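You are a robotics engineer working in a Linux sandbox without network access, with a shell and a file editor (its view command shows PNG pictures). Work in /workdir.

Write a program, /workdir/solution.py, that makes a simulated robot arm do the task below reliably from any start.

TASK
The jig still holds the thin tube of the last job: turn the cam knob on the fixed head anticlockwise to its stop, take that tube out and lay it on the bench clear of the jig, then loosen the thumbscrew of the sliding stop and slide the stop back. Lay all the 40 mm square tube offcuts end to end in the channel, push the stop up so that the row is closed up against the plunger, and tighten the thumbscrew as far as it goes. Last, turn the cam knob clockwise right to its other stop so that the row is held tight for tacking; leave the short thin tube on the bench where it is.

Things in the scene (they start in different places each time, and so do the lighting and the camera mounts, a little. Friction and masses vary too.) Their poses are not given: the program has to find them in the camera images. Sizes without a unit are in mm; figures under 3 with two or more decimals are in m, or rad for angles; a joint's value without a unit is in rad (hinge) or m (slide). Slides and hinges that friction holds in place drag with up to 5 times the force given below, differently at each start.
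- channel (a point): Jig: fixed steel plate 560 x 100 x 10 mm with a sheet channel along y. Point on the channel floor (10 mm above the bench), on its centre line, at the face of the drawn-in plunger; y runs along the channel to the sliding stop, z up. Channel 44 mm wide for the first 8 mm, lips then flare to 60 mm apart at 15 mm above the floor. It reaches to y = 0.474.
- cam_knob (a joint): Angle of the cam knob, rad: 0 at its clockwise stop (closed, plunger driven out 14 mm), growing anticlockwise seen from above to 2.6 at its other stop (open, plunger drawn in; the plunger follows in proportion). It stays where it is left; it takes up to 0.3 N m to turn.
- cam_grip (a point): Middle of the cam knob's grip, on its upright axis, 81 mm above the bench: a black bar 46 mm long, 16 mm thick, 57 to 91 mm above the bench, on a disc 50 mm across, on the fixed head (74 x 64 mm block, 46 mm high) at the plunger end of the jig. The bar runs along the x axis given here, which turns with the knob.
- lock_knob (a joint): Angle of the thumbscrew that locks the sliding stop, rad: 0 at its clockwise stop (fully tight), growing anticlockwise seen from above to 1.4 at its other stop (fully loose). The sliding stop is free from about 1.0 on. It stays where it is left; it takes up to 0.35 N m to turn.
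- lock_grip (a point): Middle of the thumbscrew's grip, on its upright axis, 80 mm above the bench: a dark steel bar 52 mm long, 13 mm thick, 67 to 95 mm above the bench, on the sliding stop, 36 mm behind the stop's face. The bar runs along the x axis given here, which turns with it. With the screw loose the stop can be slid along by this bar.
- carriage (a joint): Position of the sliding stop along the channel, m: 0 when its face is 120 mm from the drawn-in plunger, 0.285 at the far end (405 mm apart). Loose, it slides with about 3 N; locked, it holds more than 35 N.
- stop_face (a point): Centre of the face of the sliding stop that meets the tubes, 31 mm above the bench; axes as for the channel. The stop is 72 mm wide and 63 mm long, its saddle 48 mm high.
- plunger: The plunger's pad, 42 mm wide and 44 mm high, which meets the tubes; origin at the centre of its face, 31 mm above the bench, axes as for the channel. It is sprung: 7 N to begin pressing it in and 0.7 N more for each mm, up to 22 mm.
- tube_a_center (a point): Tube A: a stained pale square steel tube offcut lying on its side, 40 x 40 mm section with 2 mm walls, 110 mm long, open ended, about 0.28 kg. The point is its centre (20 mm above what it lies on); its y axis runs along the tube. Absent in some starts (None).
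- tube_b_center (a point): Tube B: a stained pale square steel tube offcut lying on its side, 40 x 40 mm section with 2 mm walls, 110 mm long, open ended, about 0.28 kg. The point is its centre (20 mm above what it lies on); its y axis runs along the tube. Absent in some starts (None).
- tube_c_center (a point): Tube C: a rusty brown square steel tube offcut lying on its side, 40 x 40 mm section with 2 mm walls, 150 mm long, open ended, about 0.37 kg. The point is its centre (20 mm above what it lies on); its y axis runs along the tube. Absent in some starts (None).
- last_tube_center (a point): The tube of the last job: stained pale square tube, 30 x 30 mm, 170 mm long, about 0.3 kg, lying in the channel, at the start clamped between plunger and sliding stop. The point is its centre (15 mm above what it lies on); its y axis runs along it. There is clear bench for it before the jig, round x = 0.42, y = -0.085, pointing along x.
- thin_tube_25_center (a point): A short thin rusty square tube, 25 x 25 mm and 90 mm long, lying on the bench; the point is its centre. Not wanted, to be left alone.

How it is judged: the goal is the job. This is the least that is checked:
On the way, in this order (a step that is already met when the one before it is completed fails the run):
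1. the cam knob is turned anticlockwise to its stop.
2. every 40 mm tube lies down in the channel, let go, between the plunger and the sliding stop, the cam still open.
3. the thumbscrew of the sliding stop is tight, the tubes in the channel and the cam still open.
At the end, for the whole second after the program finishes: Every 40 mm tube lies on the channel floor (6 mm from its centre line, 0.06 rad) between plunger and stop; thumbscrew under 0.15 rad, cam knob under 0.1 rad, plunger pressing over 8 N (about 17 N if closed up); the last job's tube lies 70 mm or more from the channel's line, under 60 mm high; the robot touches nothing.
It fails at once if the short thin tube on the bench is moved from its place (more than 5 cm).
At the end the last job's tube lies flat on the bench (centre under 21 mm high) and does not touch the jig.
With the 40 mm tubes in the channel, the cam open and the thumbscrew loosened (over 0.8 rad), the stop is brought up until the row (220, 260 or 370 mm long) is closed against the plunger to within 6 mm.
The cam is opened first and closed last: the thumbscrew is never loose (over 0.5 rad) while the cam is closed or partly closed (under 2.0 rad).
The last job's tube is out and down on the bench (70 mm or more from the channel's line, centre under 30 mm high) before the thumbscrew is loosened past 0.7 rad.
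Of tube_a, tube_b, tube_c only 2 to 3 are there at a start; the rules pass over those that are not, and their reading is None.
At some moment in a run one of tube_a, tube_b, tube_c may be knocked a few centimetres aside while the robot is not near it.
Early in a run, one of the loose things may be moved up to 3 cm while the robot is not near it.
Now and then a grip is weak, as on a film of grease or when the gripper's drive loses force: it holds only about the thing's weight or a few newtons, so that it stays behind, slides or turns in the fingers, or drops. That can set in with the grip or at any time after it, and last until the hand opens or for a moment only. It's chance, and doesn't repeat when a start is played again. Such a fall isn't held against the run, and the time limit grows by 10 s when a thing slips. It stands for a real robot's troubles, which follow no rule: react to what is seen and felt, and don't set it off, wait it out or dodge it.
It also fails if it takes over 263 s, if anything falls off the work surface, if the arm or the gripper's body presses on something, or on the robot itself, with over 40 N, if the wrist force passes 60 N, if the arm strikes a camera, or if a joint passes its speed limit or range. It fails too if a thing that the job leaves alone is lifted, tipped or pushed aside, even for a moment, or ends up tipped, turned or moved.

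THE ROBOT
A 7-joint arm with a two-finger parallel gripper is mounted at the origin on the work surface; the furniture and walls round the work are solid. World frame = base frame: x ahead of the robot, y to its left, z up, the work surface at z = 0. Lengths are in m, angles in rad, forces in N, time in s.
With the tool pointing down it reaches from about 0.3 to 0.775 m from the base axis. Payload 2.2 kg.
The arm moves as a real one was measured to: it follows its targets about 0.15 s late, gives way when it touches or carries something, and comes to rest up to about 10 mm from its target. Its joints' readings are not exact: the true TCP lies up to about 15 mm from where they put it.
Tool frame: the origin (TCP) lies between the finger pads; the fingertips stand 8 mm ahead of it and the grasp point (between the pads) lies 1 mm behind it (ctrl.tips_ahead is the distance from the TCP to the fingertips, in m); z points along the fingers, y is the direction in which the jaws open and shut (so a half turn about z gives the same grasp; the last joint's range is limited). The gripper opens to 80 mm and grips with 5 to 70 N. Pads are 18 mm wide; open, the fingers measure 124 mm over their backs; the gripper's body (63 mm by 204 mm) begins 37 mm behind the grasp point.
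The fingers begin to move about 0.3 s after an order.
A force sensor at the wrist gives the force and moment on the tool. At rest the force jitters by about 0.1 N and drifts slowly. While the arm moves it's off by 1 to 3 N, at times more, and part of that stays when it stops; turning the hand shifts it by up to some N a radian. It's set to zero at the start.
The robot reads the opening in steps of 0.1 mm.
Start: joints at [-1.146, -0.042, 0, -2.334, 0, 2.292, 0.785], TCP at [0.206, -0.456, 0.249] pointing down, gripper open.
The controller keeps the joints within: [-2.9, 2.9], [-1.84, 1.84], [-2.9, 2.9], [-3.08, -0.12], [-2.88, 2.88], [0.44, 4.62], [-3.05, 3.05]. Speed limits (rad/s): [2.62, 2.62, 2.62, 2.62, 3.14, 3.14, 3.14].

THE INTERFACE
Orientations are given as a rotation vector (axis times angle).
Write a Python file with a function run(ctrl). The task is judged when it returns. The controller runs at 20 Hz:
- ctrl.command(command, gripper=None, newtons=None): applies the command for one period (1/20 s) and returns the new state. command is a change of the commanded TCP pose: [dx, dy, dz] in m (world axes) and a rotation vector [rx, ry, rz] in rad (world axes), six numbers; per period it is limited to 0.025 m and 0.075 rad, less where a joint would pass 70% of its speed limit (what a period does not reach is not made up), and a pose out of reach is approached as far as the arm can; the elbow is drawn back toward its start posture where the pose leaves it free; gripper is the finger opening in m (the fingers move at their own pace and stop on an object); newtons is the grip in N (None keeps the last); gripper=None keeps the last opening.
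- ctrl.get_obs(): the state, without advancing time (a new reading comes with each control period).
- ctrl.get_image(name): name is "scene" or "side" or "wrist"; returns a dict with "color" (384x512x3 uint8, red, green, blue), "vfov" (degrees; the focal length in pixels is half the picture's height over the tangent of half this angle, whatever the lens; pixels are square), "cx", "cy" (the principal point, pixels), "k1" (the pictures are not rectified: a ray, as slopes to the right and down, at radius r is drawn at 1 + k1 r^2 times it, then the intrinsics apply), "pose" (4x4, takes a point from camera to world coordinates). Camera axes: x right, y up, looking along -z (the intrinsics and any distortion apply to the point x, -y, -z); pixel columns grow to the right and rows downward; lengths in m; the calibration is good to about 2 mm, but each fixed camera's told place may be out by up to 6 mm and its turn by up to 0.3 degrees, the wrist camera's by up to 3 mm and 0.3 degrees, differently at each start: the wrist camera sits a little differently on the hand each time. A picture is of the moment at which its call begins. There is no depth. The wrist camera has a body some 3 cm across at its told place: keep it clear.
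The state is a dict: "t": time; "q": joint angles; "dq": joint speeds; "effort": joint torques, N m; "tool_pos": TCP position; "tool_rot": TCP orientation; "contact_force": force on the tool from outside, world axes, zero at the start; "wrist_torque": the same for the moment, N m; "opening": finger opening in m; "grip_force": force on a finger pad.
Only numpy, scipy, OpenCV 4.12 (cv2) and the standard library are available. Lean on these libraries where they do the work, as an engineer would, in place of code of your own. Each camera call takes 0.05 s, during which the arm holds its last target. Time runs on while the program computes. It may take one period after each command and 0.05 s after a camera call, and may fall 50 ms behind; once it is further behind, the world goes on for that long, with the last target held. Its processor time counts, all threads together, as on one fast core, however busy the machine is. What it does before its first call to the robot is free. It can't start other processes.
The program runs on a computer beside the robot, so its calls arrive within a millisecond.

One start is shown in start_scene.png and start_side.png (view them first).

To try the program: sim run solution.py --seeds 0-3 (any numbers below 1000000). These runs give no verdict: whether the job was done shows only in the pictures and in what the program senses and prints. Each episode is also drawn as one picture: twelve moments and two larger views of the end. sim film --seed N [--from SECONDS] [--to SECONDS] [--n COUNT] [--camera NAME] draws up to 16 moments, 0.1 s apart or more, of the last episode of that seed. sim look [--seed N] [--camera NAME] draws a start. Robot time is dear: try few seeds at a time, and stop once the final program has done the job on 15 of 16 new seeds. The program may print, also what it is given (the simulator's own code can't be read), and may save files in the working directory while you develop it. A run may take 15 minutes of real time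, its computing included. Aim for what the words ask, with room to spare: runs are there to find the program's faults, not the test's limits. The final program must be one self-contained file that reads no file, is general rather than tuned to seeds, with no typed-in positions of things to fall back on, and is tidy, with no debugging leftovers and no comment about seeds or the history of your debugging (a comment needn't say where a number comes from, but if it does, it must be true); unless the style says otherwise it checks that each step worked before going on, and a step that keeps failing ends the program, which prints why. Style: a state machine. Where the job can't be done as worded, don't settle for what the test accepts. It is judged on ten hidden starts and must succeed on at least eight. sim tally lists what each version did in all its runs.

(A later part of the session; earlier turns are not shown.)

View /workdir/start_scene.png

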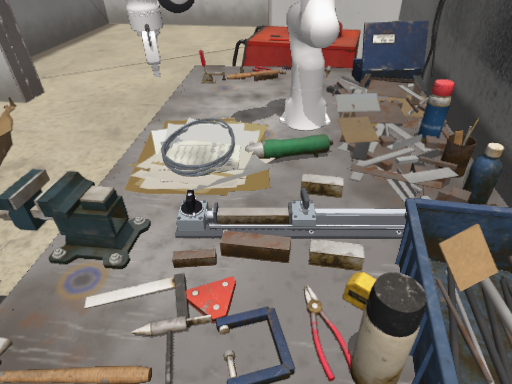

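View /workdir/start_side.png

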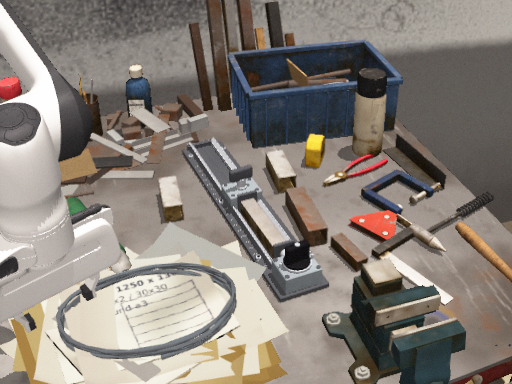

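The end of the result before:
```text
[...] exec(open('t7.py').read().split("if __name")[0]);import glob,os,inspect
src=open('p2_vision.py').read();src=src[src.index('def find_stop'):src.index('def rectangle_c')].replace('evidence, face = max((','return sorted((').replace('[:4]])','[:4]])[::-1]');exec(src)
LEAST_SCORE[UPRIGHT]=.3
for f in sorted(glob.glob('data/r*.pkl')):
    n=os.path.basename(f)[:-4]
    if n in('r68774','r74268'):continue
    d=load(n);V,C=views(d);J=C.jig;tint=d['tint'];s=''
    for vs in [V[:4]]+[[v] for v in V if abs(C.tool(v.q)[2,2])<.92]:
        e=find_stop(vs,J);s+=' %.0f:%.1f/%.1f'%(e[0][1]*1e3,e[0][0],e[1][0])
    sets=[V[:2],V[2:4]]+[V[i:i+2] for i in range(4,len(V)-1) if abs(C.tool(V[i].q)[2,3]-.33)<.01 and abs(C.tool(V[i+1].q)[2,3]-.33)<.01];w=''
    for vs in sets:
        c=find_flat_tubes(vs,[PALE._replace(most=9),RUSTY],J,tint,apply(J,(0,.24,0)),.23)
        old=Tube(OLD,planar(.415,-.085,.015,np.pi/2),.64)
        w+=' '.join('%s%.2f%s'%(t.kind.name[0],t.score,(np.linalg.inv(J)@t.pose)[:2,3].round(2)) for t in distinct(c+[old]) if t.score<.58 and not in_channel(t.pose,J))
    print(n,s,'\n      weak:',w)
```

```bash
cd /workdir/dev && sed -n '/def close_up/,/def check_stop_came_along/p' p5_job.py; cat t7.py; sim tally
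```

```text
    def close_up(self):
        """Push the row up against the plunger and tighten the thumbscrew."""
        self.grip_thumbscrew()
        self.slide(self.row - 0.002)
        self.check_stop_came_along()
        self.turn(LOCK, 0.0, to_stop=True)
        self.let_go()
        angle = self.see_stop()
        if abs(angle) > 0.15:
            raise StepFailed(f"the thumbscrew is seen at {angle:.2f} rad")
        if not -0.006 < self.face - self.row < 0.002:
            raise StepFailed(f"the stop stands at {self.face:.3f} for a row of {self.row:.3f}")
        self.report(f"stop locked at {self.face:.4f} for a row of {self.row:.3f}; thumbscrew seen at {angle:.2f} rad")
        return self.check_row

    def check_row(self):
        """Before the cam is closed: tubes must fill the channel from the plunger to the stop."""
        view = self.arm.look(self.at_jig(0.02, self.face / 2, 0.30, 0.0))
        if row_is_unbroken(view, self.jig, self.tint, self.face):
            return self.close_cam
        self.report("there is a gap in the row")
        return self.open_stop

    def close_cam(self):
        self.work_cam(0.0)
        return None

    # ------------------------------------------------------------ knobs

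    def knob_y(self, knob):
        return CAM_Y if knob is CAM else self.face + LOCK_BEHIND_FACE

    def knob_posture(self, knob, angle, above=0.0):
        """The hand on a knob's bar. On the thumbscrew it leans and holds off centre, which keeps
        its body away from what stands beyond the far end of the jig."""
        off, z, lean = (0.0, 0.081, 0.0) if knob is CAM else (0.006, 0.085, 0.5)
        return self.at_jig(-off * np.cos(angle), self.knob_y(knob) - off * np.sin(angle), z + above, angle, lean)

    def look_at_knob(self, knob):
        posture = self.knob_posture(knob, self.bar_angle[knob], 0.10)
        posture[:3] += apply(planar(0, 0, 0, posture[3]), (-0.04, 0.015, 0))
        return self.arm.look(posture)

    def see_bar(self, knob, views):
        angle = find_bar_angle(views, knob, self.jig, self.knob_y(knob))
        self.bar_angle[knob] = float(np.clip(angle, 0, knob.travel))
        return angle

    def see_stop(self):
        """Measure the stop's place from above; returns the thumbscrew's angle."""
        views = [self.look_at_knob(LOCK)]
        try:
            self.face = find_stop(views, self.jig)
        except StepFailed:
            views += [self.arm.look(self.at_jig(0.0, y, 0.28, 0.0)) for y in (0.38, 0.25)]
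            self.face = find_stop(views, self.jig)
        return self.see_bar(LOCK, views)

    def work_cam(self, target):
        """Turn the cam knob to one of its stops, and see that it is there."""
        self.arm.jaws = KNOB_OPENING
        self.see_bar(CAM, [self.look_at_knob(CAM)])
        self.grip_bar(CAM)
        self.turn(CAM, target, to_stop=True)
        self.let_go()
        angle = self.see_bar(CAM, [self.look_at_knob(CAM)])
        if abs(angle - target) > 0.15:
            raise StepFailed(f"the cam knob is seen at {angle:.2f} rad")
        self.report(f"cam knob seen at {angle:.2f} rad")

    def grip_thumbscrew(self):
        """Take hold of the thumbscrew and have it loose."""
        self.arm.jaws = KNOB_OPENING
        self.see_stop()
        self.grip_bar(LOCK)
        if self.felt_angle(LOCK) < LOOSE - 0.12:
            self.turn(LOCK, LOOSE)

    def grip_bar(self, knob):
        """Come down over a knob's bar and close the fingers on it."""
        arm, angle = self.arm, self.bar_angle[knob]
        arm.travel(self.knob_posture(knob, angle, 0.035))
        arm.settle(0.003)
        arm.tare()
        arm.go(self.knob_posture(knob, angle), 0.10)
        arm.settle()
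        arm.tare()
        arm.grip(70, servo=NONE, give=np.eye(3))
        self.check_bar(knob)

    def check_bar(self, knob):
        if abs(self.arm.opening - knob.thickness) > 0.003:
            raise StepFailed(f"the {knob.name} is not square in the fingers (opening {self.arm.opening:.4f})")

    def let_go(self):
        self.arm.release(KNOB_OPENING)

    def felt_angle(self, knob):
        """Angle of the held bar, from the heading of the jaws."""
        across = self.arm.tool[:3, 1]
        return knob.travel / 2 + wrap(np.arctan2(across[0], -across[1]) - yaw_of(self.jig) - knob.travel / 2)

    def knob_torque(self, knob):
        """Moment on the hand about the knob's axis; the sensor sits at the flange."""
        lever = apply(self.arm.tool, (0, 0, -TOOL_LENGTH)) - apply(self.jig, (0, self.knob_y(knob), 0))
        return (self.arm.torque + np.cross(lever, self.arm.force))[2]

    def turn(self, knob, target, to_stop=False):
        """Turn the held knob to an angle, or on until it is felt to stand against its stop there."""
        arm, angle = self.arm, self.bar_angle[knob]
        sense = np.sign(target - knob.travel / 2)
        speed, pressed = 0.0, 0

        def step():
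            arm.step(self.knob_posture(knob, angle), servo=NONE, give=np.eye(3))
            self.bar_angle[knob] = float(np.clip(self.felt_angle(knob), 0, knob.travel))
            return -sense * self.knob_torque(knob), sense * (target - self.felt_angle(knob))

        while pressed < 2:
            speed = min(speed + 0.1, 1.0 if knob is CAM else 0.7, max(0.2, 2.5 * sense * (target - angle)))
            angle += sense * speed * DT
            resistance, left = step()
            self.check_bar(knob)
            if not to_stop and left < 0.04:
                break
            if resistance > 2 * STOP_TORQUE or np.linalg.norm(arm.force) > 40 or sense * (angle - target) > 0.35:
                raise StepFailed(f"the {knob.name} does not turn as it should at {self.felt_angle(knob):.2f} rad")
            pressed = pressed + 1 if resistance > STOP_TORQUE and left < 0.06 else 0
        self.report(f"{knob.name} turned to {self.felt_angle(knob):.3f} rad")
        angle = self.felt_angle(knob) + sense * 0.015
        for _ in range(5):
            step()

    def slide(self, target):
        """Slide the stop by its bar, giving way sideways. The arm is soft, so its goal runs on ahead
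        until the hand has really covered the distance."""
        arm, along = self.arm, self.jig[:3, 1]
        sideways = np.eye(3) - np.outer(along, along)
        start, offset = arm.posture, self.face - arm.tool[:3, 3] @ along
        first, sense = self.face, np.sign(target - self.face)
        led, speed = 0.0, 0.0
        while sense * (target - self.face) > 0.0005:
            speed = min(speed + 0.01, 0.10, max(0.014, 2.0 * sense * (target - self.face)))
            led += sense * speed * DT
            arm.step(start + np.r_[led * along, 0, 0], servo=0.3 * ATTITUDE, give=sideways)
            self.face = arm.tool[:3, 3] @ along + offset
            self.check_bar(LOCK)
            if np.linalg.norm(arm.force) > 42 or sense * (first + led - self.face) > 0.07:
                break
        self.report(f"stop slid to {self.face:.4f} with {abs(arm.force @ along):.0f} N")
        if sense < 0:
            arm.trim[:3] -= 0.005 * along  # keep leaning on the row
        arm.move(start + np.r_[(self.face - first) * along, 0, 0], servo=NONE, give=sideways)
        self.bar_angle[LOCK] = float(np.clip(self.felt_angle(LOCK), 0, LOCK.travel))

    def check_stop_came_along(self):
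exec(open('an.py').read())
def desc(vs,t):
    a,b=face_colours(vs,t,J);l=np.linalg.inv(J)@t.pose;return '%s %s %.2f s%.2f %s top %.2f n%d side %.2f %.2f'%(t.kind.name[:5],(l[:3,3]*1e3).round(),tube_yaw(t),t.score,t.look,warmth(a)/tint,len(b),warmth(b)/tint if len(b) else 0,np.percentile(b[:,1],70)/np.percentile(a[:,1],70) if len(b) else 0)
if __name__=='__main__':
  for n,sets in(('r55317',([0,1,2,3],[15,16],[15,16,17])),('r53325',([0,1,2,3],[15,16],[15,16,17])),('r82645',([0,1,2,3],[35,36])),('r40584',([0,1,2,3],[20,21]))):
    d=load(n);V,C=views(d);J=C.jig;tint=d['tint']
    for idx in sets:
        vs=[V[i] for i in idx];print(n,idx)
        old=fit_tube(vs,OLD,J@planar(0,.096,.025),J) if idx[0]==0 else Tube(OLD,planar(.42,-.085,.015,np.pi/2),1)
        for t in find_flat_tubes(vs,[PALE._replace(most=9),RUSTY],J,tint,apply(J,(0,.24,0)),.23,[old]):print('   ',desc(vs,t))
versions 1-3: 5 runs
version 4, dev/devrun.py: 2 runs, on seeds 7-8; peak wrist force 22 N, highest fall 0 mm, largest shift of a thing to be left alone 0 mm
version 5, dev/devrun.py: 2 runs, on seeds 3,11; peak wrist force 15 N, highest fall 25 mm, largest shift of a thing to be left alone 33 mm
version 6, dev/devrun.py: 2 runs, on seeds 4,10; peak wrist force 19 N, highest fall 20 mm, largest shift of a thing to be left alone 0 mm
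version 7, dev/devrun.py: 12 runs, on seeds 20-31; peak wrist force 2 N, highest fall 0 mm, largest shift of a thing to be left alone 0 mm
version 8, dev/devA.py: 1 runs, on seeds 24; peak wrist force 20 N, highest fall 33 mm, largest shift of a thing to be left alone 0 mm
version 9, dev/devrun.py: 1 runs, on seeds 25; peak wrist force 7 N, highest fall 22 mm, largest shift of a thing to be left alone 0 mm
version 10, dev/devrun.py: 1 runs, on seeds 25; peak wrist force 21 N, highest fall 22 mm, largest shift of a thing to be left alone 0 mm
version 11, solution.py: 4 runs, on seeds 100-103; peak wrist force 37 N, highest fall 0 mm, largest shift of a thing to be left alone 0 mm
version 12, dev/devrun.py: 2 runs, on seeds 100,102; peak wrist force 16 N, highest fall 0 mm, largest shift of a thing to be left alone 0 mm
version 13, dev/devrun.py: 1 runs, on seeds 102; peak wrist force 16 N, highest fall 0 mm, largest shift of a thing to be left alone 0 mm
version 14, solution.py: 4 runs, on seeds 200-203; peak wrist force 20 N, highest fall 0 mm, largest shift of a thing to be left alone 0 mm
version 15, dev/devrun.py: 2 runs, on seeds 202-203; peak wrist force 14 N, highest fall 0 mm, largest shift of a thing to be left alone 0 mm
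The program as it stands hasn't run.
```

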